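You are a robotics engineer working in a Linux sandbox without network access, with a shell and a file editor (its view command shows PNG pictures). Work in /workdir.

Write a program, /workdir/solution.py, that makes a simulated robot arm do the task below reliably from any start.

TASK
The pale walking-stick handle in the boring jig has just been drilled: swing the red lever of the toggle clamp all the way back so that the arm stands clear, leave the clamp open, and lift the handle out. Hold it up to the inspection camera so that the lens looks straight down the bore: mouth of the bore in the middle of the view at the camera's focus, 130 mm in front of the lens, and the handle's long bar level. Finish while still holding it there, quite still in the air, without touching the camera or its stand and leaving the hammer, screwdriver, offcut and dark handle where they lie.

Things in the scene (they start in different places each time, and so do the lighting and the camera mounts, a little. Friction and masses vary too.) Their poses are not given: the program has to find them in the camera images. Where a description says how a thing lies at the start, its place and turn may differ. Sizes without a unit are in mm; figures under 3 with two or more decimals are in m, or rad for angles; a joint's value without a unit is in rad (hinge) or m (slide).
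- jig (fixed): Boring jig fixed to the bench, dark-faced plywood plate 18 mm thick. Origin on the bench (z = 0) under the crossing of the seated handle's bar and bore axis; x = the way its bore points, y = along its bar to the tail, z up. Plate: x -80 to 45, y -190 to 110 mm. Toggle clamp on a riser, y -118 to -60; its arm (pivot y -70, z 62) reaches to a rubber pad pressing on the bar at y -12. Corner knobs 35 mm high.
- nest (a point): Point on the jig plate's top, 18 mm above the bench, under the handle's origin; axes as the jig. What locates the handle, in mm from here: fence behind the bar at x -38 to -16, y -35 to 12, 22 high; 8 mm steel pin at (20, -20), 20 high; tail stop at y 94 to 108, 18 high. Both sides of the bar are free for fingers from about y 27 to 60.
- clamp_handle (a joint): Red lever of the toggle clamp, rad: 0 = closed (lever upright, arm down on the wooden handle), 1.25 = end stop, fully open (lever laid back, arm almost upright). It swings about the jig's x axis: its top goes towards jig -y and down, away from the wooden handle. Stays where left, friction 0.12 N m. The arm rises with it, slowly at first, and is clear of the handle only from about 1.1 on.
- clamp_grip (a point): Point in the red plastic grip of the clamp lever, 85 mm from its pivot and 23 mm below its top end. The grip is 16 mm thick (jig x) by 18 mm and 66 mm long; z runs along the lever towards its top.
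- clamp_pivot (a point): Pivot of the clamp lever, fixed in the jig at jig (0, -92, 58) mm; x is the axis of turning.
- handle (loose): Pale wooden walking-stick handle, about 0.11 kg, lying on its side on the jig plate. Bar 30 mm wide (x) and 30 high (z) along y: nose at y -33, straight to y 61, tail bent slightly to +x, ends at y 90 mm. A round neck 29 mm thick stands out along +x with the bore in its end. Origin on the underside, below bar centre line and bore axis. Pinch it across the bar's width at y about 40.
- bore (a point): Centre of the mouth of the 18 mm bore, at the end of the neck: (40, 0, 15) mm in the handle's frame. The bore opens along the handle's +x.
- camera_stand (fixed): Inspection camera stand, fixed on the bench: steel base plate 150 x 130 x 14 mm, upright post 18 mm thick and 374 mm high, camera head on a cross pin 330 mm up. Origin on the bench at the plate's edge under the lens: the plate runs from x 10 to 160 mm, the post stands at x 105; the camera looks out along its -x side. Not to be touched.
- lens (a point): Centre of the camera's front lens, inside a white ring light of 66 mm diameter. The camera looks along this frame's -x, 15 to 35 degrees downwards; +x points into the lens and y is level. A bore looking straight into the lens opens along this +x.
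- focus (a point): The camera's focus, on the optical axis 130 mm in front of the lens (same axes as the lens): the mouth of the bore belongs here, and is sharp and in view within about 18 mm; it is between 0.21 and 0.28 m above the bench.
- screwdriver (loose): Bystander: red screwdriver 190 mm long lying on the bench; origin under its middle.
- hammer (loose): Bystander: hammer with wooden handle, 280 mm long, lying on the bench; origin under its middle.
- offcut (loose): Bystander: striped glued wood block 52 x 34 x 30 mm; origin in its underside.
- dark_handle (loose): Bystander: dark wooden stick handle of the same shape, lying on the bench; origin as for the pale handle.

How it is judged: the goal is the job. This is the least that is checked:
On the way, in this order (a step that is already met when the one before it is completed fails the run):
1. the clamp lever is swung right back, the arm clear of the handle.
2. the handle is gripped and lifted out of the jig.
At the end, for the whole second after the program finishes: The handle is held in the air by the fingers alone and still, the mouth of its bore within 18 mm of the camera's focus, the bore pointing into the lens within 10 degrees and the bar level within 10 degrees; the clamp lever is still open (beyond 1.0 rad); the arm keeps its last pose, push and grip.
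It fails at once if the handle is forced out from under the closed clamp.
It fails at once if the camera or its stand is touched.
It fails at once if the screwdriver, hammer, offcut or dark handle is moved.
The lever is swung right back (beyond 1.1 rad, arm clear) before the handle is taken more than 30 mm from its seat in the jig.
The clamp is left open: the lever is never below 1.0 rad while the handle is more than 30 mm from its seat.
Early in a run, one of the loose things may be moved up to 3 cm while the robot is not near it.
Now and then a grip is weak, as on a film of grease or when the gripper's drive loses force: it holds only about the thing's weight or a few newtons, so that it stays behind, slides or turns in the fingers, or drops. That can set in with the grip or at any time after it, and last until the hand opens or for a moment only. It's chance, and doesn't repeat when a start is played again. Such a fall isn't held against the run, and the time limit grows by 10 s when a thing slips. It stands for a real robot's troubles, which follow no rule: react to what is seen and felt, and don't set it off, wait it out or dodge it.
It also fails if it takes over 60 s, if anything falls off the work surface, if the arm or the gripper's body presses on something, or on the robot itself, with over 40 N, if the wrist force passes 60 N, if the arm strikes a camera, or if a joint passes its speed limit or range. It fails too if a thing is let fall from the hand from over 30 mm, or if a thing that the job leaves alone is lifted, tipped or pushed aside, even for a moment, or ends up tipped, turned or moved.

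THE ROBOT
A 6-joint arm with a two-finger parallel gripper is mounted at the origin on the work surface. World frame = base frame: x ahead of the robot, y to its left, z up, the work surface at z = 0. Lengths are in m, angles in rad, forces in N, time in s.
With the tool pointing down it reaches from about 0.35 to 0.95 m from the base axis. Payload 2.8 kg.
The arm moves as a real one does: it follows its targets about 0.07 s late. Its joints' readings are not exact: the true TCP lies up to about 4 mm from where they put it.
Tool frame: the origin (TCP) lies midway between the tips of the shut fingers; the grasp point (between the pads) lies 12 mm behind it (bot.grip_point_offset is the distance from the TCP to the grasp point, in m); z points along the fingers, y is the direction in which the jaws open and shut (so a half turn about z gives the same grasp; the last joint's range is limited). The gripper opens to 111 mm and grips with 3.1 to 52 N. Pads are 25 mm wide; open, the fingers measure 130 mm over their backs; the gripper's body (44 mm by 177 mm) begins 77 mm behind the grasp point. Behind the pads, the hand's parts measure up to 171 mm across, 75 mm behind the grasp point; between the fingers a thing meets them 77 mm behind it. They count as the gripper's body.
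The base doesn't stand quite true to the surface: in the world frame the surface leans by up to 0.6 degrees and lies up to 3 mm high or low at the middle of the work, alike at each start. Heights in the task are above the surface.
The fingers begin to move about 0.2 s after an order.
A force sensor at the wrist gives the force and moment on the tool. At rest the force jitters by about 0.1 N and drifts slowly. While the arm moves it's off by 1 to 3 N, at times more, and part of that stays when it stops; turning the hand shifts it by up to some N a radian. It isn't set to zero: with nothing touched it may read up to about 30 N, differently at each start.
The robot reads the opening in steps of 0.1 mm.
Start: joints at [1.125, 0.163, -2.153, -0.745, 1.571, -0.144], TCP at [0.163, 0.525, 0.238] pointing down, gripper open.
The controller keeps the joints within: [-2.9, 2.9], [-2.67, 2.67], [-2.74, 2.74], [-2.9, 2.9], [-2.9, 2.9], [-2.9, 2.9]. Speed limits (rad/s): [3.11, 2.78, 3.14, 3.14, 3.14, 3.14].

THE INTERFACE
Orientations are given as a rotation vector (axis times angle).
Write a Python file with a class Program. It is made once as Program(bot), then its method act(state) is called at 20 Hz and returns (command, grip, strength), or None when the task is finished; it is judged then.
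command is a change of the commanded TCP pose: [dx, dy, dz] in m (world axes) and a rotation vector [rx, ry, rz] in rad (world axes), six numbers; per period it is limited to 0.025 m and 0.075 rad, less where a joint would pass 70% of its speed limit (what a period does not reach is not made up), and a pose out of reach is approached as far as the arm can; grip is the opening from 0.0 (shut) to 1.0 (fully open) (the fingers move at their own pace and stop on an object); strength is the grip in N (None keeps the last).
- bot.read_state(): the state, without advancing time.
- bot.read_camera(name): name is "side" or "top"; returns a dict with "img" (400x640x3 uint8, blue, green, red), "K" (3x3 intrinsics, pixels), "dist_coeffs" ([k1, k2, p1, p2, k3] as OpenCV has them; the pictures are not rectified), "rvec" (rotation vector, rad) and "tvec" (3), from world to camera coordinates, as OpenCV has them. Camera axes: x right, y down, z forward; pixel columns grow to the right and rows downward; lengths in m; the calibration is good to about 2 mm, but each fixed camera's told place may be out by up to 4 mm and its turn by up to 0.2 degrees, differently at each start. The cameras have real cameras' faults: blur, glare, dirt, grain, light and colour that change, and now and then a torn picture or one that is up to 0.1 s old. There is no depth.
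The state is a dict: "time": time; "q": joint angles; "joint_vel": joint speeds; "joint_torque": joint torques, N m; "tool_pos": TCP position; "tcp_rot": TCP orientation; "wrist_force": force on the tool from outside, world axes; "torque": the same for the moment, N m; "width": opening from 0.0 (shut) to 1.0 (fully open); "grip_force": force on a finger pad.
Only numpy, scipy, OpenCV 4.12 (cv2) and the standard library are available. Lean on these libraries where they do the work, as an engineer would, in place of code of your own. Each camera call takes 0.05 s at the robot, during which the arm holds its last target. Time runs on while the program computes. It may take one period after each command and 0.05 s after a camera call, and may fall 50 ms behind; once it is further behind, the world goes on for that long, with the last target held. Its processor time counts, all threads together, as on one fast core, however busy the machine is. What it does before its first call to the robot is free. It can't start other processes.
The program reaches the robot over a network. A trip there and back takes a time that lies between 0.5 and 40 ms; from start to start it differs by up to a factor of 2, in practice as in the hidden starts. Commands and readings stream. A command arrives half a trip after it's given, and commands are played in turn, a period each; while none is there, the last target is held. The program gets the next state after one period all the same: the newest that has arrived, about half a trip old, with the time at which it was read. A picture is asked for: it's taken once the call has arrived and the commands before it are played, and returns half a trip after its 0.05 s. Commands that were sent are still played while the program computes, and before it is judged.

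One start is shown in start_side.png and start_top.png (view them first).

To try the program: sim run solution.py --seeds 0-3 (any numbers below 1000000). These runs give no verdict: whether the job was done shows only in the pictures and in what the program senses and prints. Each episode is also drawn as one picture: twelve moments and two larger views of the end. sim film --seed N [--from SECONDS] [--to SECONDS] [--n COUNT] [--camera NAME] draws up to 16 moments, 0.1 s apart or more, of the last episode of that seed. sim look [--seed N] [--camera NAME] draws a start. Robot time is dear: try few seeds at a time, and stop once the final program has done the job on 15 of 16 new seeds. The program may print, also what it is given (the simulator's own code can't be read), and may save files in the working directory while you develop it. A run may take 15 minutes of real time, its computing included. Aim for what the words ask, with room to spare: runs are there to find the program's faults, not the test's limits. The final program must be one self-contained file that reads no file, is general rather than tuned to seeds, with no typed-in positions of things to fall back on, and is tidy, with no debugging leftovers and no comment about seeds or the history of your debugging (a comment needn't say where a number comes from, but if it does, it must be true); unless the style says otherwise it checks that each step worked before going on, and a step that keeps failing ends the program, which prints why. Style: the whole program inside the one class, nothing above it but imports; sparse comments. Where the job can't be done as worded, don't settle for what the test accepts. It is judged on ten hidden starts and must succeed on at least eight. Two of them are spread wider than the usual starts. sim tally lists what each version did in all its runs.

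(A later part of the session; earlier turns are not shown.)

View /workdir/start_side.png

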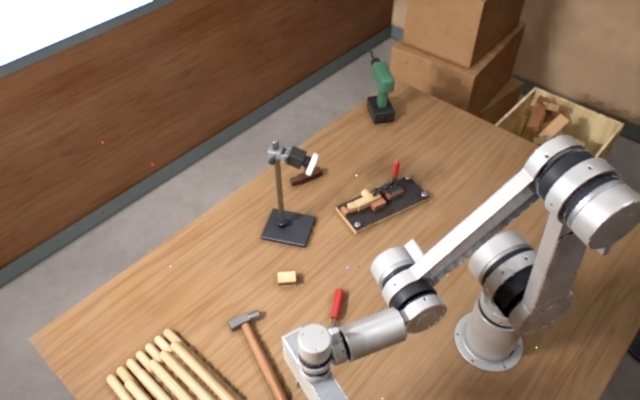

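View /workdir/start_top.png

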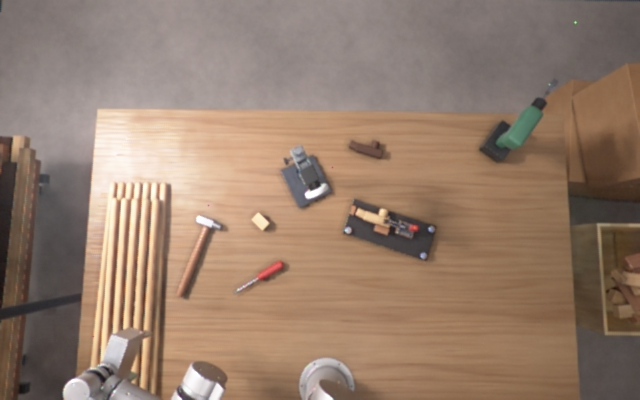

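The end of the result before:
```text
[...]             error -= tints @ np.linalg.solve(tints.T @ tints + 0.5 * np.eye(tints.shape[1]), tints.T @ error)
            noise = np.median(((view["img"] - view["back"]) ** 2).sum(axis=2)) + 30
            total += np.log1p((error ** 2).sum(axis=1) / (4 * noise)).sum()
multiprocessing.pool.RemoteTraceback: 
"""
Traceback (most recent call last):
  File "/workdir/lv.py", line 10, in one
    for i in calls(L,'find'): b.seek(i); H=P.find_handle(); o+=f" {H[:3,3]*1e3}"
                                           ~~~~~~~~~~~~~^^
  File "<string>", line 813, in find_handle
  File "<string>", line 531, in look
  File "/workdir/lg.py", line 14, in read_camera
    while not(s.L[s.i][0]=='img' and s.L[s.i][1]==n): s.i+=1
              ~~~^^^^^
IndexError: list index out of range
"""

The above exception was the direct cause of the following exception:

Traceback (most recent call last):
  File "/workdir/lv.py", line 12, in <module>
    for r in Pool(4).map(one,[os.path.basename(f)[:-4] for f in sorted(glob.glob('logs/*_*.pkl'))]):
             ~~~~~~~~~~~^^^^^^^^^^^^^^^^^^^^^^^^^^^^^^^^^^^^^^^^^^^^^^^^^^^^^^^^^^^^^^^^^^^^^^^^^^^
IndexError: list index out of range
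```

```bash
cd /workdir && cat solution.py
```

```bash
cd /workdir && cat lv.py; cat lg.py; ls logs; sim tally
```

```text
from itertools import product

import cv2
import numpy as np
from scipy import sparse
from scipy.optimize import minimize
from scipy.spatial import KDTree
from scipy.spatial.transform import Rotation


class Program:
    """Opens the toggle clamp, lifts the handle out and shows its bore to the inspection camera.

    Things are located by fitting small solid models to both pictures. Poses are 4x4 matrices;
    the handle's frame is put on the crossing of its bar's centre line and its bore axis.
    """

    class Failed(Exception):
        pass

    class Slipped(Exception):
        pass

    PAINT = dict(plate=(75, 72, 75), ply=(95, 140, 180), pale=(130, 190, 235), block=(85, 120, 180),
                 red=(60, 55, 210), steel=(175, 170, 170), clamp=(85, 80, 85), base=(80, 72, 70),
                 post=(85, 105, 125), alu=(175, 170, 165), body=(68, 70, 72), black=(35, 33, 35),
                 ring=(245, 245, 250), hand=(200, 198, 200), arm=(215, 213, 215), finger=(85, 105, 110))
    # Solids: paint, then x, y and z ranges in mm, then for a rounded one its axis and how square it is.
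    JIG = [("plate", (-80, 45), (-190, 110), (0, 18)),
           ("steel", (-75, -55), (-185, -165), (22, 33), 2), ("steel", (20, 40), (-185, -165), (22, 33), 2),
           ("steel", (-75, -55), (85, 105), (22, 33), 2), ("clamp", (16, 24), (-24, -16), (18, 38), 2),
           ("block", (-38, -16), (-35, 12), (18, 40)), ("block", (-11, 21), (94, 108), (18, 36)),
           ("block", (-22, 22), (-118, -60), (18, 38)), ("clamp", (-19, 19), (-114, -64), (38, 42))]
    CLAMP_ARM = [("clamp", (-6, 6), (-5, 65), (-5, 5))]
    LEVER = [("clamp", (-5, 5), (-6, 6), (-10, 42)), ("red", (-8, 8), (-9, 9), (42, 108), 2)]
    BAR = [("pale", (-15, 15), (-33, 14), (-15, 15), 1, 1.2), ("pale", (-15, 15), (14, 61), (-15, 15), 1, 1.2),
           ("pale", (15, 40), (-14.5, 14.5), (-14.5, 14.5), 0)]
    TAIL = [("pale", (-12, 14), (0, 29), (-14, 14), 1, 1.2)]
    STAND = [("base", (10, 160), (-65, 65), (0, 14)), ("black", (92, 118), (-13, 13), (14, 22), 2),
             ("post", (96, 114), (-9, 9), (14, 315), 2), ("alu", (96, 114), (-9, 9), (345, 374), 2),
             ("alu", (86, 124), (-17, 17), (315, 345)), ("alu", (62, 86), (-17, 17), (320, 340)),
             ("black", (96, 114), (33, 43), (321, 339), 1)]
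    HEAD = [("body", (-42, 2), (-20, 20), (-19, 19)), ("black", (-62, -42), (-16, 16), (-16, 16), 0),
            ("ring", (-77, -62), (-32, 32), (-32, 32), 0), ("black", (-77.5, -77), (-15, 15), (-15, 15), 0)]
    HAND = [("hand", (-22, 22), (-88.5, 88.5), (-180, -90)), ("arm", (-30, 30), (-30, 30), (-286, -180), 2),
            *(("finger", (-12.5, 12.5), y, z) for y in ((15, 23), (-23, -15)) for z in ((-89, -20), (-20, 0)))]
    HANDLE_BOX = [("pale", (-15, 40), (-33, 90), (-15, 15))]
    OPEN_CLAMP = [("clamp", (-10, 10), (-85, -45), (40, 140)), ("red", (-10, 10), (-200, -85), (40, 105))]

    SUB = 4
    HEAD_PIN, PIN_TO_FOCUS = (0.0665, 0, 0.331), 0.206
    PIVOT, SEAT, BORE = (0, -0.092, 0.058), (0, 0, 0.033), (0.040, 0, 0)
    JAWS, BAR_WIDTH = 0.111, 0.030
    GRASP_Y, GRASP_DEPTH, GRIP = 0.037, 0.006, 45.0
    LAST_REGRASP = 44.0  # s; a slip found later is made up for by the arm's pose
    SHOULDER, UPPER_ARM, FOREARM, LINK, OFFSET, TOOL = 0.2974, 0.4162, 0.3506, 0.2192, 0.0791, 0.2319
    LIMITS = np.array([2.9, 2.67, 2.74, 2.9, 2.9, 2.9]) - 0.01
    CELL, MAP_CORNER, MAP_SIZE = 0.005, np.array([0.15, -0.75]), (190, 300)

    def __init__(self, bot):
        cv2.setNumThreads(1)
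        self.bot = bot
        self.opening, self.strength, self.holding = self.JAWS, 20.0, False
        self.shifts = np.zeros((2, 2))
        self.colours = np.array(list(self.PAINT.values()), float)
        self.parts = {name: self.join(*(self.solid(*s) for s in getattr(self, name)))
                      for name in ("JIG", "CLAMP_ARM", "LEVER", "BAR", "TAIL", "STAND", "HEAD", "HAND")}
        self.handle = self.join(self.parts["BAR"], self.place("TAIL", self.pose((0, 0.061, 0), (0, 0, -0.16))))
        self.hull = self.box_points(self.HAND, np.eye(4), 20)
        self.cells = self.MAP_CORNER + self.CELL * np.indices(self.MAP_SIZE).T
        self.down = self.pose(turn=(np.pi, 0, 0))
        self.script = self.job()

    def act(self, state):
        self.state = state
        try:
            return next(self.script), self.opening / self.JAWS, self.strength
        except StopIteration:
            return None
        except self.Failed as why:
            print(f"Stopped: {why}.")
            return None

    # The job

    def job(self):
        home = self.target = self.tool()
        self.survey()
        yield from self.open_clamp()
        handle = self.seat
        for attempt in range(5):
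            try:
                if attempt:
                    handle = yield from self.recover(home)
                yield from self.pick(handle)
                yield from self.present()
                return
            except self.Slipped as why:
                print(f"At {self.state['time']:.1f} s {why}.")
                self.holding = False
        raise self.Failed("the handle keeps slipping")

    def survey(self):
        for _ in range(3):
            views = self.look(3)
            jig, _, jig_match = self.find_fixture(views, self.jig_model, self.JIG[0], [], [], [])
            stand, shifts, stand_match = self.find_fixture(views, self.stand_model, self.STAND[0],
                                                           [0.44], [0.03], [0.3])
            if jig_match > 0.42 and stand_match > 0.5:
                break
        else:
            raise self.Failed("the jig or the camera stand cannot be found")
        self.shifts, self.jig_fit = shifts, jig
        self.jig, self.stand = self.upright(jig), self.upright(stand)
        self.seat = self.jig @ self.pose(self.SEAT)
        self.first_views = self.without_handle(list(map(self.shifted, views, shifts)))
        head = self.stand @ self.pose(self.HEAD_PIN, (0, -np.clip(stand[4], *np.radians([15, 35])), 0))
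        self.focus = head @ self.pose((-self.PIN_TO_FOCUS, 0, 0))
        self.stand_points = np.vstack([self.box_points(self.STAND, self.stand), self.box_points(self.HEAD, head)])
        self.obstacles = KDTree(self.stand_points), KDTree(self.box_points(self.OPEN_CLAMP, self.jig))

    def lever_frame(self, angle):
        return self.pose(self.PIVOT, (angle, 0, 0))

    def lever_pose(self, angle, gap=0.0):
        """Pose of the shut fingers with their lower edge on the front of the lever's grip."""
        edge = self.lever_frame(angle) @ (0, 0.009 + gap, 0.085, 1)
        return self.jig @ self.pose(edge[:3] + (0, 0.0095, 0)) @ self.down

    def open_clamp(self):
        """Pushes the lever back until its end stop is felt."""
        angle = 0.0
        for _ in range(3):
            self.opening, self.strength = 0.0, 20.0
            start = self.lever_pose(angle, 0.014)
            yield from self.travel(self.raised(start, 0.06))
            yield from self.line(start, 0.15)
            yield from self.wait(0.2)
            yield from self.line(self.lever_pose(angle), 0.06)
            forces, stopped = [self.force()] * 6, False
            while angle < 1.4 and not stopped:
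                angle += np.interp(angle, (0.9, 1.12), (0.035, 0.004))
                yield from self.step(self.lever_pose(angle))
                forces.append(self.force())
                stopped = np.linalg.norm(forces[-1] - forces[-6]) > (6 if angle > 1.08 else 20)
            yield from self.step(self.lever_pose(angle, 0.004))
            yield from self.line(self.raised(self.target, 0.02), 0.15)
            self.backdrop = self.without_handle(self.look(2))
            yield from self.line(self.at_height(0.19), 0.25)
            self.opening = 0.056
            yield from self.travel(self.overhead(self.grasp(self.seat)))
            seen = self.lever_angle()
            if stopped and angle > 1.13 and (seen is None or seen > 0.6):
                return
            angle = np.clip((angle if seen is None else seen) - 0.3, 0, 0.8)
        raise self.Failed("the clamp does not open")

    def pick(self, handle):
        seated, grasp = handle is self.seat, self.grasp(handle)
        yield from self.descend(grasp, 0.05 if seated else 0.02)
        square = yield from self.pinch()
        self.in_hand, self.holding = self.centred(np.linalg.inv(self.tool()) @ handle), True
        resting = self.target
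        yield from self.line(self.raised(resting, 0.035), 0.1)
        if not self.firm():
            self.strength = 8.0
            yield from self.line(self.raised(resting, 0.002), 0.04, guard=6)
            raise self.Slipped("the grip weakened and the handle was put back")
        away = self.pose(self.jig[:3, 1] * (0.015 if seated else 0))
        yield from self.line(self.overhead(away @ self.target), 0.25)
        if not square:
            yield from self.set_down(0.3)
            raise self.Slipped("the handle was caught askew and was laid down")

    def descend(self, grasp, speed):
        if self.clearance(grasp)[0] < 0.015:
            raise self.Failed("the handle lies too near the camera stand")
        above = grasp @ self.pose((0, 0, -0.035))
        self.opening = 0.056
        yield from self.travel(self.overhead(above))
        yield from self.line(above, 0.22)
        yield from self.line(grasp, speed, guard=8)
        yield from self.wait(0.15)

    def firm(self):
        return self.state["grip_force"] > self.GRIP / 2

    @staticmethod
    def centred(in_hand):
        """The pads square the bar up and centre it between them."""
        x = np.array([0, np.sign(in_hand[1, 0]), 0])
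        y = in_hand[:3, 1] * (1, 0, 1)
        y /= np.linalg.norm(y)
        out = np.eye(4)
        out[:3] = np.c_[x, y, np.cross(x, y), in_hand[:3, 3] * (1, 0, 1)]
        return out

    def pinch(self):
        """Grips, afresh if the grip is weak or off centre. Returns whether the pads lie flat on the bar."""
        axis = self.target[:3, 1]
        for tries_left in (3, 2, 1, 0):
            rest = self.force()
            self.opening, self.strength = 0.0, 8.0
            yield from self.wait(0.65)
            if not 0.024 < self.width() < 0.048:
                raise self.Slipped("the fingers did not close on the bar")
            if abs((self.force() - rest) @ axis) < 6:
                self.strength = self.GRIP
                yield from self.wait(0.35)
            push, excess = (self.force() - rest) @ axis, abs(self.width() - self.BAR_WIDTH)
            settled = abs(push) < 6 and not 0.001 < excess < 0.006
            if self.firm() and (settled or not tries_left):
                return excess < 0.002
            print(f"At {self.state['time']:.1f} s the grip is {'weak' if settled else 'off centre'}: gripping afresh.")
            self.opening, self.strength = self.width() + 0.018, 20.0
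            yield from self.wait(0.35)
            yield from self.line(self.pose(0.003 * np.sign(push) * (abs(push) > 2) * axis) @ self.target, 0.05)
            yield from self.wait(0.15)
        raise self.Slipped("the grip did not build up")

    def present(self):
        """The cameras see little of a slip at the focus, so a doubt there is settled side-on."""
        allowed, aim = np.array([0.008, np.radians(8)]), self.focus
        for _ in range(5):
            yield from self.travel(self.showing(self.in_hand, aim))
            yield from self.wait(0.2)
            slip, _, bore = self.look_at_hand()
            yield from self.wait(0.05)
            if not self.firm():
                break
            miss, trimmed = self.focus[:3, 3] - bore, aim is not self.focus
            if np.all(slip < allowed) and np.linalg.norm(miss) < (0.010 if trimmed else 0.004):
                print(f"Holding the handle, its bore seen {1000 * np.linalg.norm(miss):.0f} mm from the focus.")
                return
            trim = aim[:3, 3] - self.focus[:3, 3] + 0.75 * miss
            aim = self.pose(trim / max(1, np.linalg.norm(trim) / 0.008)) @ self.focus
            if np.all(slip < allowed):
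                continue
            allowed = np.maximum(allowed, slip + (0.008, np.radians(10)))
            yield from self.travel(self.side_on())
            yield from self.wait(0.2)
            slip, seen, _ = self.look_at_hand(sceptical=True)
            if np.any(slip > (0.010, np.radians(6.5))):
                if self.state["time"] < self.LAST_REGRASP or slip[1] > np.radians(40):
                    break
                self.in_hand, allowed, aim = seen, np.array([0.012, np.radians(15)]), self.focus
        yield from self.set_down(slip[1])
        raise self.Slipped("the handle was not held well and was laid down")

    def side_on(self):
        """Upright tool pose with the bar across the side camera's line of sight and the bore turned away."""
        at = self.target[:3, 3]
        dx, dy, _ = at - self.first_views[1]["eye"]
        yaw = np.arctan2(dy, dx) + np.pi / 2 * np.sign(self.in_hand[1, 0])
        return self.pose((at[0], at[1], 0.18), (0, 0, yaw)) @ self.down

    def showing(self, in_hand, aim):
        """Tool pose with the bore at aim, either face of the handle up; tilted a little less if out of reach."""
        held = self.pose(np.negative(self.BORE), (np.pi * (in_hand[2, 2] > 0), 0, 0)) @ np.linalg.inv(in_hand)
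        poses = [aim @ self.pose(turn=(0, less, 0)) @ held for less in np.radians(range(7))]
        return next(filter(self.reachable, poses), poses[0])

    def difference(self, a, b):
        bore = np.r_[self.BORE, 1]
        return np.linalg.norm((a - b) @ bore), Rotation.from_matrix(a[:3, :3].T @ b[:3, :3]).magnitude()

    def set_down(self, droop):
        """Lays the handle on free bench, dragging it tail first so that a hanging bar swings level."""
        yaw = np.arctan2(self.target[1, 0], self.target[0, 0])
        end = self.pose((*self.free_spot(), 0.011), (0, 0, yaw)) @ self.down
        tailwards = end[:3, 0] * np.sign(self.in_hand[0, 1])

        def arc(a):
            return self.pose(0.08 * (tailwards * (np.cos(a) - 1) + (0, 0, np.sin(a)))) @ end

        yield from self.travel(self.at_height(0.24, arc(np.pi / 2)))
        yield from self.line(arc(np.pi / 2), 0.2)
        rest = self.force()
        for a in np.pi / 2 * np.linspace(1, 0, 36) ** 1.5:
            if self.target[2, 3] < 0.045 + 0.08 * np.sin(min(droop, np.pi / 2)):
                self.strength = 10.0  # lets the bar turn between the pads when it meets the bench
            yield from self.step(arc(a))
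            if np.linalg.norm(self.force() - rest) > 25:
                break
        yield from self.wait(0.2)

    def recover(self, home):
        """Lets go, clears the cameras' view and finds the handle, laying it flat if need be."""
        for _ in range(3):
            self.opening = max(self.width() + 0.02, 0.05)
            yield from self.wait(0.5)
            yield from self.line(self.overhead(self.target), 0.25)
< truncated lines 293-615 >
...r(x, (0, 0), 1) - cv2.GaussianBlur(x, (0, 0), 4))[near].ravel() for x in pair)
            scores.append(a @ b / np.sqrt((a @ a) * (b @ b) + 1e-9))
        return np.mean(scores)

    def tints(self, mesh, ids, blur):
        """How each solid's colour and shading bear on the faces and on the pixels."""
        (h, w), n = np.floor_divide(ids.shape, self.SUB), self.SUB ** 2
        solids, which = np.unique(np.c_[mesh[2], mesh[3]], axis=0, return_inverse=True)
        on_faces = np.eye(len(solids))[which][:, :, None] * np.c_[np.ones(len(which)), mesh[1] / 2][:, None]
        on_faces = on_faces.reshape(len(which), -1).astype(np.float32)
        faces = ids.reshape(h, self.SUB, w, self.SUB).transpose(0, 2, 1, 3).ravel()
        cover = sparse.csr_matrix((np.full(faces.size, 1 / n, np.float32), faces, np.arange(h * w + 1) * n),
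                                  (h * w, len(which) + 1))
        return on_faces, cv2.GaussianBlur((cover @ np.pad(on_faces, ((1, 0), (0, 0)))).reshape(h, w, -1), (0, 0), blur)

    def misfit(self, views, mesh):
        """What is left of each picture, against its noise, when the model is drawn in its best colours."""
        total = 0
        for view in views:
            ids = self.raster(view, mesh)
            tints = self.tints(mesh, ids, 0.8)[1]
            tints = tints.reshape(-1, tints.shape[2])
            error = (view["img"] - self.paint(ids, self.shade(mesh), view["back"], 0.8)).reshape(-1, 3)
            error -= tints @ np.linalg.solve(tints.T @ tints + 0.5 * np.eye(tints.shape[1]), tints.T @ error)
            noise = np.median(((view["img"] - view["back"]) ** 2).sum(axis=2)) + 30
            total += np.log1p((error ** 2).sum(axis=1) / (4 * noise)).sum()
        return total

    def equations(self, view, meshes, shift, blur):
        """Robust normal equations for the model's parameters and the picture's shift, with the colours eliminated."""
        mesh = meshes[0]
        view = self.shifted(self.crop(view, mesh[0]), shift)
        ids = self.raster(view, mesh)
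        back, near = self.behind(view, ids), self.covered(ids, 3)
        img, back = (cv2.GaussianBlur(x, (0, 0), blur) for x in (view["img"], back))
        blur = np.hypot(blur, 0.7)
        on_faces, tints = self.tints(mesh, ids, blur)
        tints, error = tints[near], (img - self.paint(ids, self.shade(mesh), back, blur))[near]
        weight = np.ones((len(error), 1), np.float32)
        for _ in range(3):
            solve = np.linalg.inv((tints * weight).T @ tints + 0.5 * np.eye(tints.shape[1])) @ (tints * weight).T
            residual = error - tints @ (solve @ error)
            square = (residual ** 2).sum(1, keepdims=True)
            noise = np.median(square) + 30
            weight = 1 / (1 + square / (6 * noise))
        colours = self.shade(mesh) + on_faces @ (solve @ error)
        drawn = [self.paint(self.raster(view, m), colours, back, blur) for m in meshes[1:]]
        drawn += [self.paint(self.raster(self.shifted(view, sign * d), mesh), colours, back, blur)
                  for d in np.eye(2) for sign in (1, -1)]
        slopes = np.stack([(a - b)[near] / 2 for a, b in zip(drawn[::2], drawn[1::2])], -1)
        unexplained = slopes - (tints @ (solve @ slopes.reshape(len(error), -1))).reshape(slopes.shape)
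        # Neighbouring pixels err together, so each counts for little against the priors.
        weighted = (slopes * weight[..., None]).reshape(-1, slopes.shape[2]) / (400 * noise)
        return weighted.T @ unexplained.reshape(weighted.shape), weighted.T @ residual.ravel()

    @staticmethod
    def climb(score, start, moves):
        """Coarse search for the best score, from start along the given moves."""
        n = len(moves)
        options = dict(initial_simplex=np.vstack([np.zeros(n), np.eye(n)]), xatol=0.15, fatol=np.inf, maxfev=20 * n)
        best = minimize(lambda u: -score(start + u @ moves), np.zeros(n), method="Nelder-Mead", options=options)
        return start + best.x @ moves

    def fit(self, views, model, start, step, spread, slack=1.0, blurs=(1.5, 1, 0.6, 0.6, 0.5, 0.5)):
        """Gauss-Newton fit of model(p); each picture may shift by about slack pixels for its calibration error."""
        n, extra = len(start), 2 * len(views)
        step, start = np.r_[step, np.ones(extra)], np.r_[start, np.zeros(extra)]
        prior = (step / np.r_[spread, np.full(extra, slack)]) ** 2
        x = start.copy()
        for blur in blurs:
            meshes = [model(x[:n])] + [model(x[:n] + sign * d) for d in np.diag(step[:n]) for sign in (1, -1)]
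            lhs, rhs = np.diag(prior), prior * (start - x) / step
            for k, view in enumerate(views):
                rows = np.r_[:n, n + 2 * k, n + 2 * k + 1]
                a, b = self.equations(view, meshes, x[rows[n:]], blur)
                lhs[np.ix_(rows, rows)] += a
                rhs[rows] += b
            x += step * np.clip(np.linalg.solve(lhs, rhs), -4, 4)
        return x[:n], x[n:].reshape(-1, 2)

    def plan_view(self, view, img, z):
        grid = np.array([[self.CELL, 0, self.MAP_CORNER[0]], [0, self.CELL, self.MAP_CORNER[1]], [0, 0, z], [0, 0, 1]])
        return cv2.warpPerspective(img, view["P"] @ grid, self.MAP_SIZE, borderMode=cv2.BORDER_REPLICATE,
                                   flags=cv2.INTER_LINEAR | cv2.WARP_INVERSE_MAP)

    def rectangles(self, plan, size, count):
        """Centres and yaws of the rectangles of a given size that stand out most in a plan view."""
        half = np.array(size) / 2
        r = int(np.hypot(*half) / self.CELL) + 6
        x, y = np.mgrid[-r:r + 1, -r:r + 1][::-1] * self.CELL
        yaws, scores = np.arange(0, np.pi, np.pi / 30), []
        for a in yaws:
            out = np.maximum(abs(x * np.cos(a) + y * np.sin(a)) - half[0], abs(y * np.cos(a) - x * np.sin(a)) - half[1])
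            inside, outside = (out < 0) & (out > -0.025), (out > 0) & (out < 0.02)
            scores.append(cv2.filter2D(plan, -1, inside / inside.sum() - outside / outside.sum()))
        scores = np.array(scores)
        best = np.where(np.linalg.norm(self.cells, axis=2) < 0.95, scores.max(0), scores.min())
        for _ in range(count):
            column, row = cv2.minMaxLoc(best)[3]
            yield self.cells[row, column], yaws[scores[:, row, column].argmax()]
            cv2.circle(best, (column, row), int(half.min() / self.CELL), float(best.min()), -1)

    def find_fixture(self, views, model, plate, start, step, spread):
        """Finds a grey plate on the wooden bench and fits the whole model on it."""
        box = np.array(plate[1:]) / 1000
        grey = 0
        for view in views:
            plan = np.log(self.plan_view(view, view["img"], box[2, 1]) + 20) @ (0.6, 0, -1)
            plan -= cv2.blur(plan, (61, 61))
            grey += np.tanh(plan / np.sqrt(cv2.blur(plan ** 2, (61, 61)) + 0.001) / 1.5)
        guesses = [np.r_[centre - self.pose(turn=(0, 0, yaw))[:2, :2] @ box[:2].mean(1), 0, yaw, start]
                   for centre, side in self.rectangles(grey, np.ptp(box[:2], axis=1), 4)
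                   for yaw in side + np.pi / 2 * np.arange(-2, 2)]
        step, refined = np.array([0.0015, 0.0015, 0.002, 0.015, *step]), []

        def score(p):
            return self.match(views, model(p))

        for guess in sorted(guesses, key=score, reverse=True)[:5]:
            refined.append(self.climb(score, guess, np.delete(np.diag(5 * step), 2, axis=0)))
            if score(refined[-1]) > 0.6:
                break
        p, shifts = self.fit(views, model, max(refined, key=score), step, [0.05, 0.05, 0.003, 1, *spread])
        return p, shifts, self.match(map(self.shifted, views, shifts), model(p))

    def lever_angle(self):
        """Rough angle of the red lever, or None if it is hidden."""
        angles = np.arange(0, 1.3, 0.05)
        grip = np.array([[(self.jig @ self.lever_frame(a) @ (0, 0, r, 1))[:3] for r in np.linspace(0.045, 0.105, 9)]
                         for a in angles])
        score = 0
        for view in self.look(3):
            red = np.log(cv2.GaussianBlur(view["img"], (0, 0), 1) + 20) @ np.float32([1, -2, 1])
            along = cv2.remap(red - np.median(red), np.float32(self.project(view, grip)), None, cv2.INTER_LINEAR)
            score += np.maximum(along, 0).mean(axis=1)
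        return angles[score.argmax()] if score.max() > 0.15 else None

    def without_handle(self, views):
        """Paints the seated handle out, so that the views can serve as backgrounds."""
        jig = self.jig_model(self.jig_fit)
        pale = np.r_[False, jig[3] == list(self.PAINT).index("pale")]
        for view in views:
            part = self.crop(view, self.place(self.handle, self.seat)[0])
            part["img"][self.covered(pale[self.raster(part, jig)], 1)] = np.percentile(part["img"], 25, axis=(0, 1))
        return views

    def look_at_hand(self, sceptical=False):
        """The handle's slide and turn between the pads, its pose in the hand, and where the bore is seen."""
        views, tool = self.look(3), self.tool()
        hand, pads = self.place("HAND", tool), self.pose((0, 0, -0.01))
        sense = np.sign(self.in_hand[0, 1])

        def moved(p):
            turn = pads @ self.pose(turn=(0, sense * p[2], 0)) @ np.linalg.inv(pads)
            return self.pose((p[0], 0, p[1])) @ turn @ self.in_hand

        def model(p):
            return self.join(hand, self.place(self.handle, tool @ moved(p)))

        def score(p):
            against_gravity = 10 * (p[0] ** 2 + min(p[1], 0) ** 2) / 0.003 ** 2
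            any_slip = 25 * sceptical * np.log1p((p[1] / 0.004) ** 2 + (p[2] / 0.1) ** 2)
            return -self.misfit(views, model(p)) - against_gravity - any_slip

        reach = self.box_points([("pale", (-80, 80), (-50, 50), (-40, 70))], tool, 200)
        views = [self.against(view, earlier, np.vstack([reach, self.box_points(self.HAND[:1], tool, 200)]), hand)
                 for view, earlier in zip(views, self.backdrop)]
        p, shifts = self.fit(views, model, np.zeros(3), [0.002, 0.002, 0.05], [0.01, 0.01, 0.2], slack=1.5)
        bore = (tool @ moved(p * (1, 1, 0)) @ self.pose(self.BORE))[:3, 3]
        pixels = [(self.project(view, bore) + shift)[:, None] for view, shift in zip(views, shifts)]
        bore = cv2.triangulatePoints(*(view["P"] for view in views), *pixels).ravel()
        views = [self.crop(view, reach, 0) for view in map(self.shifted, views, shifts)]
        guesses = [np.array([along, down, turn]) for turn in np.radians([-10, 0, 10, 20, 30, 45, 60, 75, 90])
                   for along, down in ((0, 0), (0, 0.008), (0.004, 0.002), (-0.004, 0.002))]
        p = self.climb(score, max(guesses, key=score), np.diag([0.004, 0.004, 0.1]))
        return np.array([np.hypot(*p[:2]), abs(p[2])]), moved(p), bore[:3] / bore[3]

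    def free_spot(self):
        """A bare patch of bench within easy reach, as near to the hand as there is one."""
        bare = 1
        for view in self.first_views:
            plan = np.log(self.plan_view(view, cv2.GaussianBlur(view["img"], (0, 0), 1), 0.01) + 20)
            plan = np.uint8(np.clip(110 * (plan - 3.5), 0, 255))
            odd = cv2.absdiff(plan, cv2.medianBlur(plan, 31)).max(axis=2)
            bare &= odd < np.clip(3.0 * cv2.medianBlur(odd, 41) + 3, 0, 22)
        _, blobs, stats, _ = cv2.connectedComponentsWithStats(np.uint8(1 - bare))
        bare = np.uint8(bare | (stats[blobs, cv2.CC_STAT_AREA] < 20))
        room = cv2.distanceTransform(bare, cv2.DIST_L2, 5).ravel() * self.CELL
        spots = self.cells.reshape(-1, 2)
        radius = np.linalg.norm(spots, axis=1)
        usable = (radius > 0.45) & (radius < 0.75) & (spots[:, 0] > 0.3)
        usable[usable] = KDTree(self.stand_points[:, :2]).query(spots[usable])[0] > 0.16
        score = np.minimum(room, 0.125) - 0.05 * np.linalg.norm(spots - self.target[:2, 3], axis=1)
        return spots[usable][score[usable].argmax()]

    def find_handle(self):
        """Looks for a bar that has grown lighter since the start, and works out how it lies."""
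        for _ in range(3):
            views, gains = self.look(3), []
            for view, earlier in zip(views, self.first_views):
                gain = cv2.GaussianBlur(np.log(view["img"] + 20) - np.log(earlier["img"] + 20), (0, 0), 1).mean(axis=2)
                gain -= cv2.blur(np.clip(gain, *(np.median(gain) + (-0.1, 0.1))), (41, 41))
                gains.append(np.tanh(np.maximum(gain, 0) / (2 * cv2.blur(np.minimum(abs(gain), 0.1), (41, 41)) + 0.01)))
            places = [((self.seat @ (0, 0.028, 0, 1))[:2], self.jig_fit[3])]
            for z in (0.027, 0.045):
                plan = sum(self.plan_view(view, gain, z) for view, gain in zip(views, gains))
                places += self.rectangles(plan, (0.03, 0.12), 2)
            score, handle = max((self.lie_of_handle(views, *place) for place in places), key=lambda found: found[0])
            if score > 0.45:
                shift, turn = self.difference(handle, self.seat)
                return self.seat if shift < 0.010 and turn < 0.12 else handle
        raise self.Failed("the handle cannot be found")

    def lie_of_handle(self, views, centre, yaw):
        """Score and pose of the handle that best explains the pictures around a place."""
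        around = self.box_points([("pale", (-90, 90), (-90, 90), (0, 80))], self.pose((*centre, 0)), 200)
        views = [self.against(view, earlier, around) for view, earlier in zip(views, self.first_views)]
        off_jig = KDTree(self.box_points(self.JIG[:1], self.jig)[:, :2]).query(centre)[0]
        height = 0.033 if off_jig < 0.012 else 0.015
        firmness = 0.002 if off_jig < 0.06 else 0.03
        rests = [self.pose(turn=(0, roll, 0)) for roll in (0, np.pi, -np.pi / 2)]
        rests.append(self.pose((0, 0, 0.016), (-0.3, 0, 0)) @ self.pose(turn=(0, np.pi / 2, 0)))
        if off_jig < 0.06:
            rests += [self.pose((0, 0, 0.012), (-0.15, 0, 0)) @ self.pose(turn=(0, roll, 0))
                      for roll in (0, 0.65, np.pi - 0.65, np.pi)]

        def posed(p, rest):
            return self.upright(p) @ self.pose(turn=(p[4], p[5], 0)) @ rest @ self.pose((0, -0.028, 0))

        def score(p, rest):
            odd = ((p[2] - height) / 0.005) ** 2 + (p[4] / 0.1) ** 2 + (p[5] / 0.06) ** 2
            return self.match(views, self.place(self.handle, posed(p, rest))) - firmness * odd

        moves = np.diag([0.006, 0.006, 0.006, 0.1, 0.12, 0.12])
        tries = [(np.r_[centre, height, yaw + turn, 0, 0], rest) for turn in (0, np.pi) for rest in rests]
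        tries.sort(key=lambda t: -score(*t))
        if score(*tries[0]) > 0.3:
            tries = [(self.climb(lambda p: score(p, rest), p, moves[[0, 1, 3]]), rest) for p, rest in tries[:3]]
            p, rest = max(tries, key=lambda t: score(*t))
            tries = [(self.climb(lambda p: score(p, rest), p, moves), rest)]
        return score(*tries[0]), posed(*tries[0])
```

```text
from hand import *
import os
src=open('solution.py').read().replace("return angles[score.argmax()] if score.max() > 0.15 else None","return round(angles[score.argmax()],2),round(float(score.max()),2),round(float(score[:12].max()),2)").replace("self.look(3):\n            red","self.look(self.n):\n            red"); g={}; exec(src,g)
def one(n):
    L=read(n)
    if not calls(L,'lever'): return
    L,b,P=replay(n,g['Program']); b.seek(0); P.n=3; c=P.lever_angle(); b.seek(calls(L,'lever')[0]); P.n=1
    S=[x for x in L[:calls(L,'lever')[0]] if x[0]=='st']; J=np.linalg.inv(P.jig); T=[(J@x[2])[:3,3] for x in S]; t=min(T,key=lambda t:t[2])
    o=f"{n} closed {c} open {P.lever_angle()} stop at {np.arctan2(-(t[1]-.0095+.092),t[2]-.058)+np.arctan2(9,85):.2f}"
    for i in calls(L,'find'): b.seek(i); H=P.find_handle(); o+=f" {H[:3,3]*1e3}"
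    return o.replace('np.float64','')
for r in Pool(4).map(one,[os.path.basename(f)[:-4] for f in sorted(glob.glob('logs/*_*.pkl'))]):
    if r: print(r)
import pickle,numpy as np,cv2,solution,glob
np.set_printoptions(precision=2,suppress=True,linewidth=200)
def read(n):
    f=open(f'/workdir/logs/{n}.pkl','rb');L=[]
    try:
        while 1: L.append(pickle.load(f))
    except (EOFError,pickle.UnpicklingError): pass
    return L
class Fake:
    def __init__(s,L,i): s.L=L; s.seek(i)
    def seek(s,i): s.i=i; s.st=next(x[2] for x in s.L[i::-1] if x[0]=='call') if i else None
    def read_state(s): return s.st
    def read_camera(s,n):
        while not(s.L[s.i][0]=='img' and s.L[s.i][1]==n): s.i+=1
        s.i+=1; return s.L[s.i-1][2]
def calls(L,tag): return [i for i,x in enumerate(L) if x[0]=='call' and x[1]==tag]
def replay(n,cls=solution.Program):
    L=read(n); b=Fake(L,0); P=cls(b); P.survey(); P.state=None; P.backdrop=P.without_handle(P.look(2)); return L,b,P
def trace(n,t0,t1,k=1):
    S=[x for x in read(n) if x[0]=='st' and t0<x[1]['time']<t1]
    for _,s,c,o,f,h in S[::k]: print('%.2f'%s['time'],s['tool_pos']*1e3,(c[:3,3]-s['tool_pos'])*1e3,s['wrist_force']-S[0][1]['wrist_force'],'w %.1f f %.1f'%(s['width']*111,s['grip_force']),f,h)
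183df6_0.pkl
183df6_1.pkl
364da0_0.pkl
46a2bb_0.pkl
46a2bb_1.pkl
5795ec_0.pkl
5bb93d_0.pkl
5dfeb7_0.pkl
5f5228_0.pkl
69e5d0_0.pkl
6d36f8_0.pkl
6df7c8_0.pkl
b19fbb_0.pkl
b6d585_0.pkl
b6d585_1.pkl
bc8b86.pkl
bc8b86_0.pkl
bfaa37_0.pkl
bfaa37_1.pkl
c0e3fa_0.pkl
c0e3fa_1.pkl
c2ad07_0.pkl
c2ad07_1.pkl
cur.pkl
d672e0_0.pkl
d8dd49_0.pkl
f9b88b_0.pkl
fd773f_0.pkl
fd773f_1.pkl
fd773f_2.pkl
version 1, grab.py: 2 runs, on seeds 0-1; peak wrist force 0 N, highest fall 0 mm, largest shift of a thing to be left alone 0 mm
version 2, grab.py: 46 runs, on seeds 2-47; peak wrist force 0 N, highest fall 0 mm, largest shift of a thing to be left alone 0 mm
version 3, d1.py: 3 runs, on seeds 0-2; peak wrist force 65 N, highest fall 0 mm, largest shift of a thing to be left alone 0 mm
version 4, d1.py: 1 runs, on seeds 0; peak wrist force 40 N, highest fall 0 mm, largest shift of a thing to be left alone 0 mm
version 5, d2.py: 4 runs, on seeds 1-4; peak wrist force 18 N, highest fall 0 mm, largest shift of a thing to be left alone 0 mm
version 6, d3.py: 8 runs, on seeds 5,8-9,11,13,16,18-19; peak wrist force 20 N, highest fall 0 mm, largest shift of a thing to be left alone 0 mm
version 7, d4.py: 4 runs, on seeds 0,2,11,22; peak wrist force 20 N, highest fall 0 mm, largest shift of a thing to be left alone 0 mm
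version 8, d5.py: 4 runs, on seeds 14,26,29,38; peak wrist force 61 N, highest fall 7 mm, largest shift of a thing to be left alone 0 mm
version 9, d5.py: 4 runs, on seeds 14,26,29,38; peak wrist force 15 N, highest fall 2 mm, largest shift of a thing to be left alone 0 mm
version 10, d6.py: 4 runs, on seeds 42,46; peak wrist force 40 N, highest fall 0 mm, largest shift of a thing to be left alone 0 mm
The program as it stands hasn't run.
```

```bash
cd /workdir && sed -n 285,620p solution.py
```

```bash
cd /workdir && export OMP_NUM_THREADS=1 OPENBLAS_NUM_THREADS=1 && python - <<'E'
s=open('lv.py').read()
s=s.replace("""    for i in calls(L,'find'): b.seek(i); H=P.find_handle(); o+=f" {H[:3,3]*1e3}"
""","""    for i in calls(L,'find'):
        b.seek(i)
        try: H=P.find_handle(); o+=f" {H[:3,3]*1e3}{'SEAT' if H is P.seat else ''} (frames {b.i-i})"
        except (IndexError,P.Failed) as e: o+=f" !{e} after {b.i-i}"
""")
open('lv.py','w').write(s)
E
time python lv.py
```

```text
        yield from self.wait(0.2)

    def recover(self, home):
        """Lets go, clears the cameras' view and finds the handle, laying it flat if need be."""
        for _ in range(3):
            self.opening = max(self.width() + 0.02, 0.05)
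            yield from self.wait(0.5)
            yield from self.line(self.overhead(self.target), 0.25)
            yield from self.travel(home)
            handle = self.find_handle()
            if abs(handle[2, 2]) > 0.55:
                return handle
            yield from self.lay_flat(handle)
        raise self.Failed("the handle does not lie so that it can be shown")

    def lay_flat(self, handle):
        """Picks up a handle whose neck points up or down, and leans it past its tipping point on free bench."""
        neck_up = handle[2, 0] > 0
        at, jaws = ((0.023, 0, 0, 1), handle[:2, 1]) if neck_up else ((0.003, self.GRASP_Y, 0, 1), handle[:2, 2])
        tool = self.pose((handle @ at)[:3], (0, 0, np.arctan2(jaws[1], jaws[0]) % np.pi - np.pi / 2)) @ self.down
        yield from self.descend(tool, 0.02)
        self.opening, self.strength = 0.0, 30.0
        yield from self.wait(0.9)
        self.in_hand, self.holding = np.linalg.inv(self.tool()) @ handle, True
        yield from self.line(self.overhead(self.target), 0.2)
        spot, ends = self.free_spot(), []
        for turn, lean in product((-np.pi / 2, np.pi / 2), np.radians((-55, 55) if neck_up else (-38, 38))):
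            roll = self.pose(turn=(0, lean - np.sign(handle[2, 0]) * np.pi / 2, 0))
            height = 0.006 - self.place(self.handle, roll)[0][..., 2].min()
            lying = self.pose((*spot, height), (0, 0, np.arctan2(spot[1], spot[0]) + turn)) @ roll
            ends.append(lying @ self.pose((0, -0.028, 0)) @ np.linalg.inv(self.in_hand))
        end = max(ends, key=lambda t: (self.reachable(t), self.clearance(t).min() - 0.01 * abs(self.inverse(t)[5])))
        yield from self.travel(self.raised(end, 0.1))
        yield from self.line(self.raised(end, 0.015), 0.15)
        yield from self.line(end, 0.02, guard=5)
        self.holding = False

    def grasp(self, handle):
        """Pose across the bar that keeps the fingertips off the jig and the last joint within its range."""
        roll = np.arctan2(handle[2, 0], handle[2, 2])
        lean = (roll + np.pi / 2) % np.pi - np.pi / 2
        up = self.pose(turn=(0, roll - (lean if abs(lean) < 0.25 else 0), 0))
        options = []
        for y in (self.GRASP_Y, 0.045, 0.052):
            tool = handle @ up @ self.pose((0, y, -self.GRASP_DEPTH), (0, 0, -np.pi / 2)) @ self.down
            tips = self.box_points([("finger", (-15, 15), ys, (0, 0)) for ys in ((26, 39), (-39, -26))],
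                                   np.linalg.inv(self.jig) @ tool, 5) * 1000
            floor = np.zeros(len(tips))
            for _, xs, ys, zs, *_ in self.JIG:
                over = (tips[:, 0] > xs[0]) & (tips[:, 0] < xs[1]) & (tips[:, 1] > ys[0]) & (tips[:, 1] < ys[1])
                floor[over] = np.maximum(floor[over], zs[1])
            lift = max(0, np.max(floor + 6 - tips[:, 2])) / 1000
            options.append((lift + 0.1 * y, tool @ self.pose((0, 0, -lift))))
        tool = min(options, key=lambda o: o[0])[1]

        def twist(t):
            return max(abs(self.inverse(p)[5]) for p in (t, self.showing(np.linalg.inv(t) @ handle, self.focus)))

        return min((tool, tool @ self.pose(turn=(0, 0, np.pi))), key=twist)

    # Motion

    def tool(self):
        return self.pose(self.state["tool_pos"], self.state["tcp_rot"])

    def force(self):
        return np.array(self.state["wrist_force"])

    def width(self):
        return self.state["width"] * self.JAWS

    def raised(self, pose, dz):
        return self.pose((0, 0, dz)) @ pose

    def at_height(self, z, pose=None):
        pose = self.target if pose is None else pose
        return self.raised(pose, z - pose[2, 3])

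    def step(self, pose):
        turn = Rotation.from_matrix(pose[:3, :3] @ self.target[:3, :3].T).as_rotvec()
        change, self.target = np.r_[pose[:3, 3] - self.target[:3, 3], turn], pose
        yield change
        if self.holding and self.width() < self.BAR_WIDTH - 0.008:
            raise self.Slipped("the handle left the fingers")

    def wait(self, seconds):
        for _ in range(round(seconds * 20)):
            yield from self.step(self.target)

    @staticmethod
    def ramp(seconds):
        """Progress at each period of a move that would take this long at full speed throughout."""
        periods = int(seconds * 20) + 1
        speed = np.convolve(np.ones(periods), np.hanning(min(periods + 6, 14))[1:-1])
        return np.cumsum(speed) / speed.sum()

    def line(self, goal, speed, guard=np.inf):
        """Straight move. Backs off and returns True if the wrist force changes by more than guard."""
        start, rest = self.target, self.force()
        shift = goal[:3, 3] - start[:3, 3]
        turn = Rotation.from_matrix(start[:3, :3].T @ goal[:3, :3]).as_rotvec()
        for u in self.ramp(max(np.linalg.norm(shift) / speed, np.linalg.norm(turn))):
            yield from self.step(self.pose(u * shift) @ start @ self.pose(turn=u * turn))
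            if np.linalg.norm(self.force() - rest) > guard:
                back = self.tool()[:3, 3] - 0.002 * shift / np.linalg.norm(shift) - self.target[:3, 3]
                yield from self.step(self.pose(back) @ self.target)
                return True
        return False

    def travel(self, goal):
        if not self.reachable(goal):
            raise self.Failed("a pose is out of the arm's reach")
        for _ in range(2):
            for pose in self.route(self.target, goal):
                yield from self.step(pose)
            for _ in range(15):
                yield from self.wait(0.05)
                shift, turn = self.difference(self.tool(), goal)
                if shift < 0.004 and turn < 0.02:
                    return
            self.target = self.tool()
        raise self.Failed("the arm does not reach its target")

    def route(self, start, goal):
        """Poses of a move in joint space, bowed towards the base or upwards to clear the stand and the clamp."""
        a, b = self.inverse(start), self.inverse(goal)
        at_ends = np.minimum(self.clearance(start), self.clearance(goal))
        margins = [np.clip(0.85 * at_ends, 0.012, most) for most in ((0.055, 0.035), (0.025, 0.018))]
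        bows = sorted(product((0, 0.03, 0.06, 0.1, 0.15, 0.2), (0, 0.04, 0.08, 0.14, 0.22)), key=sum)

        def path(shares, back, up):
            for u in shares:
                pose = self.forward(a + u * (b - a))
                outwards = pose[:2, 3] / np.linalg.norm(pose[:2, 3])
                yield self.pose(4 * u * (1 - u) * np.r_[-back * outwards, up]) @ pose

        shares = np.linspace(0, 1, 31)
        for margin, bow in product(margins, bows):
            if all(np.all(self.clearance(p) > margin) and self.reachable(p) for p in path(shares[1:-1], *bow)):
                poses = list(path(shares, *bow))
                pace = max(max(np.linalg.norm(p[:3, 3] - r[:3, 3]) / 0.42, self.difference(p, r)[1] / 1.3,
                               abs(self.inverse(p) - self.inverse(r)).max() / 1.6) for p, r in zip(poses, poses[1:]))
                return path(self.ramp(30 * pace), *bow)
        raise self.Failed("there is no clear way past the camera stand and the clamp")

    def reachable(self, tool):
        return np.all(abs(self.inverse(tool)) <= self.LIMITS)

    def clearance(self, tool):
        """Distances from the hand, and what it holds, to the camera stand and to the open clamp, up to 0.1 m."""
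        points = self.hull
        if self.holding:
            points = np.vstack([points, self.box_points(self.HANDLE_BOX, self.in_hand)])
        points = points @ tool[:3, :3].T + tool[:3, 3]
        return np.array([min(0.1, tree.query(points, distance_upper_bound=0.1)[0].min()) for tree in self.obstacles])

    def overhead(self, tool):
        """The pose straight above: over the open clamp's height if the camera head leaves room for that."""
        best = self.at_height(max(0.07, tool[2, 3]), tool)
        for z in np.arange(0.09, 0.2, 0.02):
            if z > best[2, 3]:
                if self.clearance(self.at_height(z, tool))[0] < 0.04:
                    break
                best = self.at_height(z, tool)
        return best

    def forward(self, q):
        t = self.pose((0, 0, self.SHOULDER), (0, 0, q[0])) @ self.pose((0, self.OFFSET, 0), (0, q[1], 0))
        link = t @ self.pose((0, 0, self.UPPER_ARM), (0, -q[2], 0)) @ self.pose((0, 0, self.FOREARM), (0, q[3], 0))
        wrist = link @ self.pose((0, 0, self.LINK), (0, 0, q[4] - np.pi / 2))
        return wrist @ self.pose((self.TOOL, 0, 0), (0, np.pi / 2, 0)) @ self.pose(turn=(0, 0, q[5] + np.pi))

    def inverse(self, tool):
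        wrist = tool[:3, 3] - self.TOOL * tool[:3, 2]
        reach = np.sqrt(max(wrist[:2] @ wrist[:2] - self.OFFSET ** 2, 1e-6))
        q1 = np.arctan2(wrist[1], wrist[0]) - np.arctan2(self.OFFSET, reach)
        axis = self.pose(turn=(0, 0, -q1))[:3, :3] @ tool[:3, 2]
        pitch = np.arctan2(-axis[2], axis[0])
        x, z = reach - self.LINK * np.sin(pitch), wrist[2] - self.SHOULDER - self.LINK * np.cos(pitch)
        a, b = self.UPPER_ARM, self.FOREARM
        bend = np.arccos(np.clip((x * x + z * z - a * a - b * b) / (2 * a * b), -1, 1))
        q2 = np.arctan2(x, z) - np.arctan2(b * np.sin(bend), a + b * np.cos(bend))
        q = np.array([q1, q2, -bend, pitch - q2 - bend, np.pi / 2 + np.arcsin(axis[1]), 0])
        rest = self.forward(q)[:3, :3].T @ tool[:3, :3]
        q[5] = np.arctan2(rest[1, 0], rest[0, 0])
        return q

    # Models. A mesh is (corners, normal, centre of its solid, paint), one row for each face.

    @staticmethod
    def pose(xyz=(0, 0, 0), turn=(0, 0, 0)):
        out = np.eye(4)
        out[:3, :3], out[:3, 3] = cv2.Rodrigues(np.array(turn, float))[0], xyz
        return out

    def upright(self, p):
        return self.pose(p[:3], (0, 0, p[3]))

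    @staticmethod
    def box_points(solids, pose, spacing=15):
        grids = [np.meshgrid(*(np.linspace(lo, hi, int(np.ceil((hi - lo) / spacing)) + 1) for lo, hi in s[1:4]))
                 for s in solids]
        return np.hstack([np.reshape(g, (3, -1)) for g in grids]).T / 1000 @ pose[:3, :3].T + pose[:3, 3]

    def solid(self, paint, x, y, z, axis=None, bulge=1.02):
        lo, hi = np.array([x, y, z], float).T / 1000
        sides, bulge, axis = (4, 2, 2) if axis is None else (12, bulge, axis)
        a = (np.arange(sides) + 0.5) * 2 * np.pi / sides
        outline = np.clip(bulge * np.c_[np.cos(a), np.sin(a)], -1, 1)
        low, high = (np.c_[outline, np.full(sides, end)] for end in (-1, 1))
        faces = [low[::-1], high] + [np.array([low[i - 1], low[i], high[i], high[i - 1]]) for i in range(sides)]
        faces = np.array([f[np.minimum(np.arange(12), len(f) - 1)] for f in faces])
        faces = np.roll(faces, axis + 1, axis=2) * (hi - lo) / 2 + (hi + lo) / 2
        normals = np.cross(faces[:, 1] - faces[:, 0], faces[:, 2] - faces[:, 1])
        centres = np.tile((hi + lo) / 2, (len(faces), 1))
        paints = np.full(len(faces), list(self.PAINT).index(paint))
        if paint in ("plate", "base"):
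            centres[:, 2] -= 0.5  # drawn before all that stands on it
        if paint == "plate":
            paints[2:] = list(self.PAINT).index("ply")
        return faces, normals / np.linalg.norm(normals, axis=1, keepdims=True), centres, paints

    @staticmethod
    def join(*meshes):
        return tuple(np.concatenate(column) for column in zip(*meshes))

    def place(self, mesh, pose):
        faces, normals, centres, paints = self.parts[mesh] if isinstance(mesh, str) else mesh
        turn, shift = pose[:3, :3].T, pose[:3, 3]
        return faces @ turn + shift, normals @ turn, centres @ turn + shift, paints

    def jig_model(self, p):
        return self.place(self.join(self.parts["JIG"], self.place(self.handle, self.pose(self.SEAT)),
                                    self.place("LEVER", self.lever_frame(0)),
                                    self.place("CLAMP_ARM", self.pose((0, -0.07, 0.062)))),
                          self.upright(p))

    def stand_model(self, p):
        head = self.place("HEAD", self.pose(self.HEAD_PIN, (0, -p[4], 0)))
        return self.place(self.join(self.parts["STAND"], head), self.upright(p))

    # Vision

    def look(self, count):
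        views = []
        for name in ("top", "side"):
            frames = [self.bot.read_camera(name) for _ in range(count)]
            k = np.array(frames[0]["K"], float)
            img = np.median([f["img"] for f in frames], axis=0).astype(np.float32)
            img = cv2.undistort(img, k, np.array(frames[0]["dist_coeffs"], float))
            img *= 150 / np.median(img[130:300:3, 200:440:3].mean(axis=2))
            pose = self.pose(np.ravel(frames[0]["tvec"]), np.ravel(frames[0]["rvec"]))
            views.append(dict(img=img, P=k @ pose[:3], eye=np.linalg.inv(pose)[:3, 3]))
        self.state = self.bot.read_state()
        return list(map(self.shifted, views, self.shifts))

    @staticmethod
    def project(view, points):
        h = points @ view["P"][:, :3].T + view["P"][:, 3]
        return h[..., :2] / h[..., 2:]

    def crop(self, view, points, margin=9):
        uv, size = self.project(view, points).reshape(-1, 2), np.array(view["img"].shape[1::-1])
        lo = np.clip(uv.min(0) - margin, 0, size - 16).astype(int)
        hi = np.clip(uv.max(0) + margin + 1, lo + 16, size).astype(int)
        out = {key: view[key][lo[1]:hi[1], lo[0]:hi[0]] for key in ("img", "back") if key in view}
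        return self.shifted(dict(view, **out), -lo)

    @staticmethod
    def shifted(view, shift):
        return dict(view, P=np.array([[1, 0, shift[0]], [0, 1, shift[1]], [0, 0, 1]]) @ view["P"])

    def raster(self, view, mesh):
        """Supersampled picture of face numbers, 0 where there is none."""
        faces, normals, centres, _ = mesh
        front = np.flatnonzero(np.einsum("ij,ij->i", view["eye"] - faces[:, 0], normals) > 0)
        front = front[np.argsort(-np.linalg.norm(centres[front] - view["eye"], axis=1))]
        uv = (self.project(view, faces[front]) + 0.5) * self.SUB - 0.5
        ids = np.zeros(np.multiply(view["img"].shape[:2], self.SUB), np.uint8)
        for i, corners in zip(front.tolist(), np.round(uv * 16).astype(np.int32)):
            cv2.fillConvexPoly(ids, corners, i + 1, cv2.LINE_8, 4)
        return ids

    def shade(self, mesh):
        return self.colours[mesh[3]] * (0.8 + 0.2 * mesh[1][:, 2:])

    @staticmethod
    def paint(ids, colours, back, blur):
        table = np.zeros((256, 1, 4), np.uint8)
        table[1:len(colours) + 1, 0] = np.c_[np.clip(colours / 2, 0, 255).round(), np.full(len(colours), 255)]
        img = cv2.resize(cv2.LUT(cv2.merge([ids] * 4), table), back.shape[1::-1], interpolation=cv2.INTER_AREA)
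        img = cv2.GaussianBlur(img.astype(np.float32), (0, 0), blur)
        return 2 * img[..., :3] + back * (1 - img[..., 3:] / 255)

    @staticmethod
    def fill_in(img, known, sigma):
        sums = np.dstack([img * known[..., None], known])
        sums = cv2.GaussianBlur(sums, (0, 0), sigma) + 0.003 * cv2.blur(sums, (31, 31)) + 1e-6 * sums.mean(axis=(0, 1))
        return sums[..., :3] / (sums[..., 3:] + 1e-12)

    def covered(self, ids, grow):
        cover = cv2.resize(np.float32(ids > 0), None, fx=1 / self.SUB, fy=1 / self.SUB, interpolation=cv2.INTER_AREA)
        return cv2.dilate(np.uint8(cover > 0), np.ones((2 * grow + 1,) * 2)) > 0

    def behind(self, view, ids):
        return view["back"] if "back" in view else self.fill_in(view["img"], np.float32(~self.covered(ids, 1)), 2.5)

    def against(self, view, earlier, points, hidden=None):
        """The part of a view around some points, with an earlier picture, relit to suit, as its background."""
        view = self.crop(dict(view, back=earlier["img"]), points)
        change = np.log(view["img"] + 20) - np.log(view["back"] + 20)
        known = np.ones(change.shape[:2], np.float32)
        if hidden is not None:
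            known[self.covered(self.raster(view, hidden), 2)] = 1e-6
        light = np.median(change[known >= known.mean()], axis=0)
        for tolerance in (0.08, 0.05):
            alike = np.exp(-((cv2.GaussianBlur(change, (0, 0), 1) - light) ** 2).mean(axis=2) / tolerance ** 2)
            light = self.fill_in(change, known * (alike + 1e-3), 7)
        return dict(view, back=(view["back"] + 20) * np.exp(light) - 20)

    def match(self, views, mesh):
        """Correlation between the detail of the pictures and of the drawn model."""
        scores = []
        for view in views:
            view = self.crop(view, mesh[0])
            ids = self.raster(view, mesh)
            back, near = self.behind(view, ids), self.covered(ids, 3)
            pair = view["img"], self.paint(ids, self.shade(mesh), back, 0.8)
            if "back" in view:
                pair = [np.maximum((x - back).mean(axis=2), 0) for x in pair]
            a, b = ((cv2.GaussianBlur(x, (0, 0), 1) - cv2.GaussianBlur(x, (0, 0), 4))[near].ravel() for x in pair)
            scores.append(a @ b / np.sqrt((a @ a) * (b @ b) + 1e-9))
        return np.mean(scores)

    def tints(self, mesh, ids, blur):
        """How each solid's colour and shading bear on the faces and on the pixels."""
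```

```text
183df6_0 closed ((0.0), 0.95, 0.95) open ((1.25), 0.4, 0.31) stop at 1.27 [412.35 237.2   17.84] (frames 7)
183df6_1 closed ((0.0), 0.95, 0.95) open ((1.15), 0.38, 0.28) stop at 1.27
364da0_0 closed ((0.0), 1.27, 1.27) open ((1.25), 0.61, 0.35) stop at 1.27 [379.68 270.49  15.18] (frames 7)
46a2bb_1 closed ((0.05), 0.97, 0.97) open ((1.25), 0.74, 0.45) stop at 1.24
5795ec_0 closed ((0.0), 1.48, 1.48) open ((1.25), 0.89, 0.77) stop at 1.25
5bb93d_0 closed ((0.0), 0.98, 0.98) open ((1.0), 0.63, 0.47) stop at 1.27 [504.55  38.5   13.22] (frames 7)
5dfeb7_0 closed ((0.0), 1.53, 1.53) open ((1.1), 0.79, 0.63) stop at 1.26 [471.46  21.89  14.11] (frames 7)
5f5228_0 closed ((0.05), 2.14, 2.14) open ((1.2), 0.63, 0.51) stop at 1.26 [580.29  58.65  15.  ] (frames 7)
69e5d0_0 closed ((0.05), 1.27, 1.27) open ((1.05), 0.71, 0.52) stop at 1.25 [ 384.88 -276.43   14.64] (frames 7)
6d36f8_0 closed ((0.0), 1.1, 1.1) open ((1.25), 0.73, 0.56) stop at 1.26 [ 658.24 -324.35   17.76] (frames 7)
6df7c8_0 closed ((0.0), 1.17, 1.17) open ((1.25), 0.83, 0.47) stop at 1.28
b19fbb_0 closed ((0.0), 1.34, 1.34) open ((1.25), 0.89, 0.59) stop at 1.25 [473.17  65.23  15.1 ] (frames 7)
b6d585_0 closed ((0.0), 1.21, 1.21) open ((0.95), 0.66, 0.57) stop at 1.26
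b6d585_1 closed ((0.0), 1.21, 1.21) open ((1.25), 0.63, 0.47) stop at 1.26
bc8b86_0 closed ((0.0), 1.36, 1.36) open ((1.25), 0.83, 0.45) stop at 1.25 [551.62   9.3   13.44] (frames 7)
bfaa37_0 closed ((0.0), 1.1, 1.1) open ((1.05), 0.71, 0.58) stop at 1.26 [572.03 -67.45  50.1 ] (frames 7) [573.21 -65.23  50.48] (frames 7) [570.91 -77.27  33.59]SEAT (frames 7)
bfaa37_1 closed ((0.0), 1.1, 1.1) open ((1.25), 0.71, 0.57) stop at 1.26 [572.04 -67.73  50.01] (frames 7)
c0e3fa_0 closed ((0.0), 1.15, 1.15) open ((1.1), 0.76, 0.61) stop at 1.26
c0e3fa_1 closed ((0.0), 1.15, 1.15) open ((1.1), 0.77, 0.62) stop at 1.26 [ 421.31 -620.63   15.19] (frames 7)
c2ad07_0 closed ((0.0), 1.25, 1.25) open ((1.25), 0.91, 0.48) stop at 1.28
c2ad07_1 closed ((0.0), 1.25, 1.25) open ((1.25), 0.94, 0.54) stop at 1.28
d672e0_0 closed ((0.0), 1.14, 1.14) open ((1.15), 0.48, 0.34) stop at 1.25 [ 678.91 -282.96   15.73] (frames 7)
d8dd49_0 closed ((0.0), 0.83, 0.83) open ((0.9), 0.61, 0.52) stop at 1.27 [526.35  37.15  14.17] (frames 7)
f9b88b_0 closed ((0.05), 2.17, 2.17) open ((1.1), 1.01, 0.85) stop at 1.26 !list index out of range after 1
fd773f_0 closed ((0.0), 1.25, 1.25) open ((1.25), 1.2, 0.53) stop at 1.26 [552.57  20.8   13.57] (frames 7) [546.69  -0.19  14.83] (frames 7)
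fd773f_1 closed ((0.0), 1.25, 1.25) open ((1.2), 1.21, 0.51) stop at 1.26 [554.84  22.21  14.17] (frames 7)
fd773f_2 closed ((0.0), 1.25, 1.25) open ((1.25), 1.13, 0.52) stop at 1.26 [551.5   20.75  13.45] (frames 7) [526.68  29.92  15.06] (frames 7)

real	0m17.453s
user	0m58.894s
sys	0m0.694s
```

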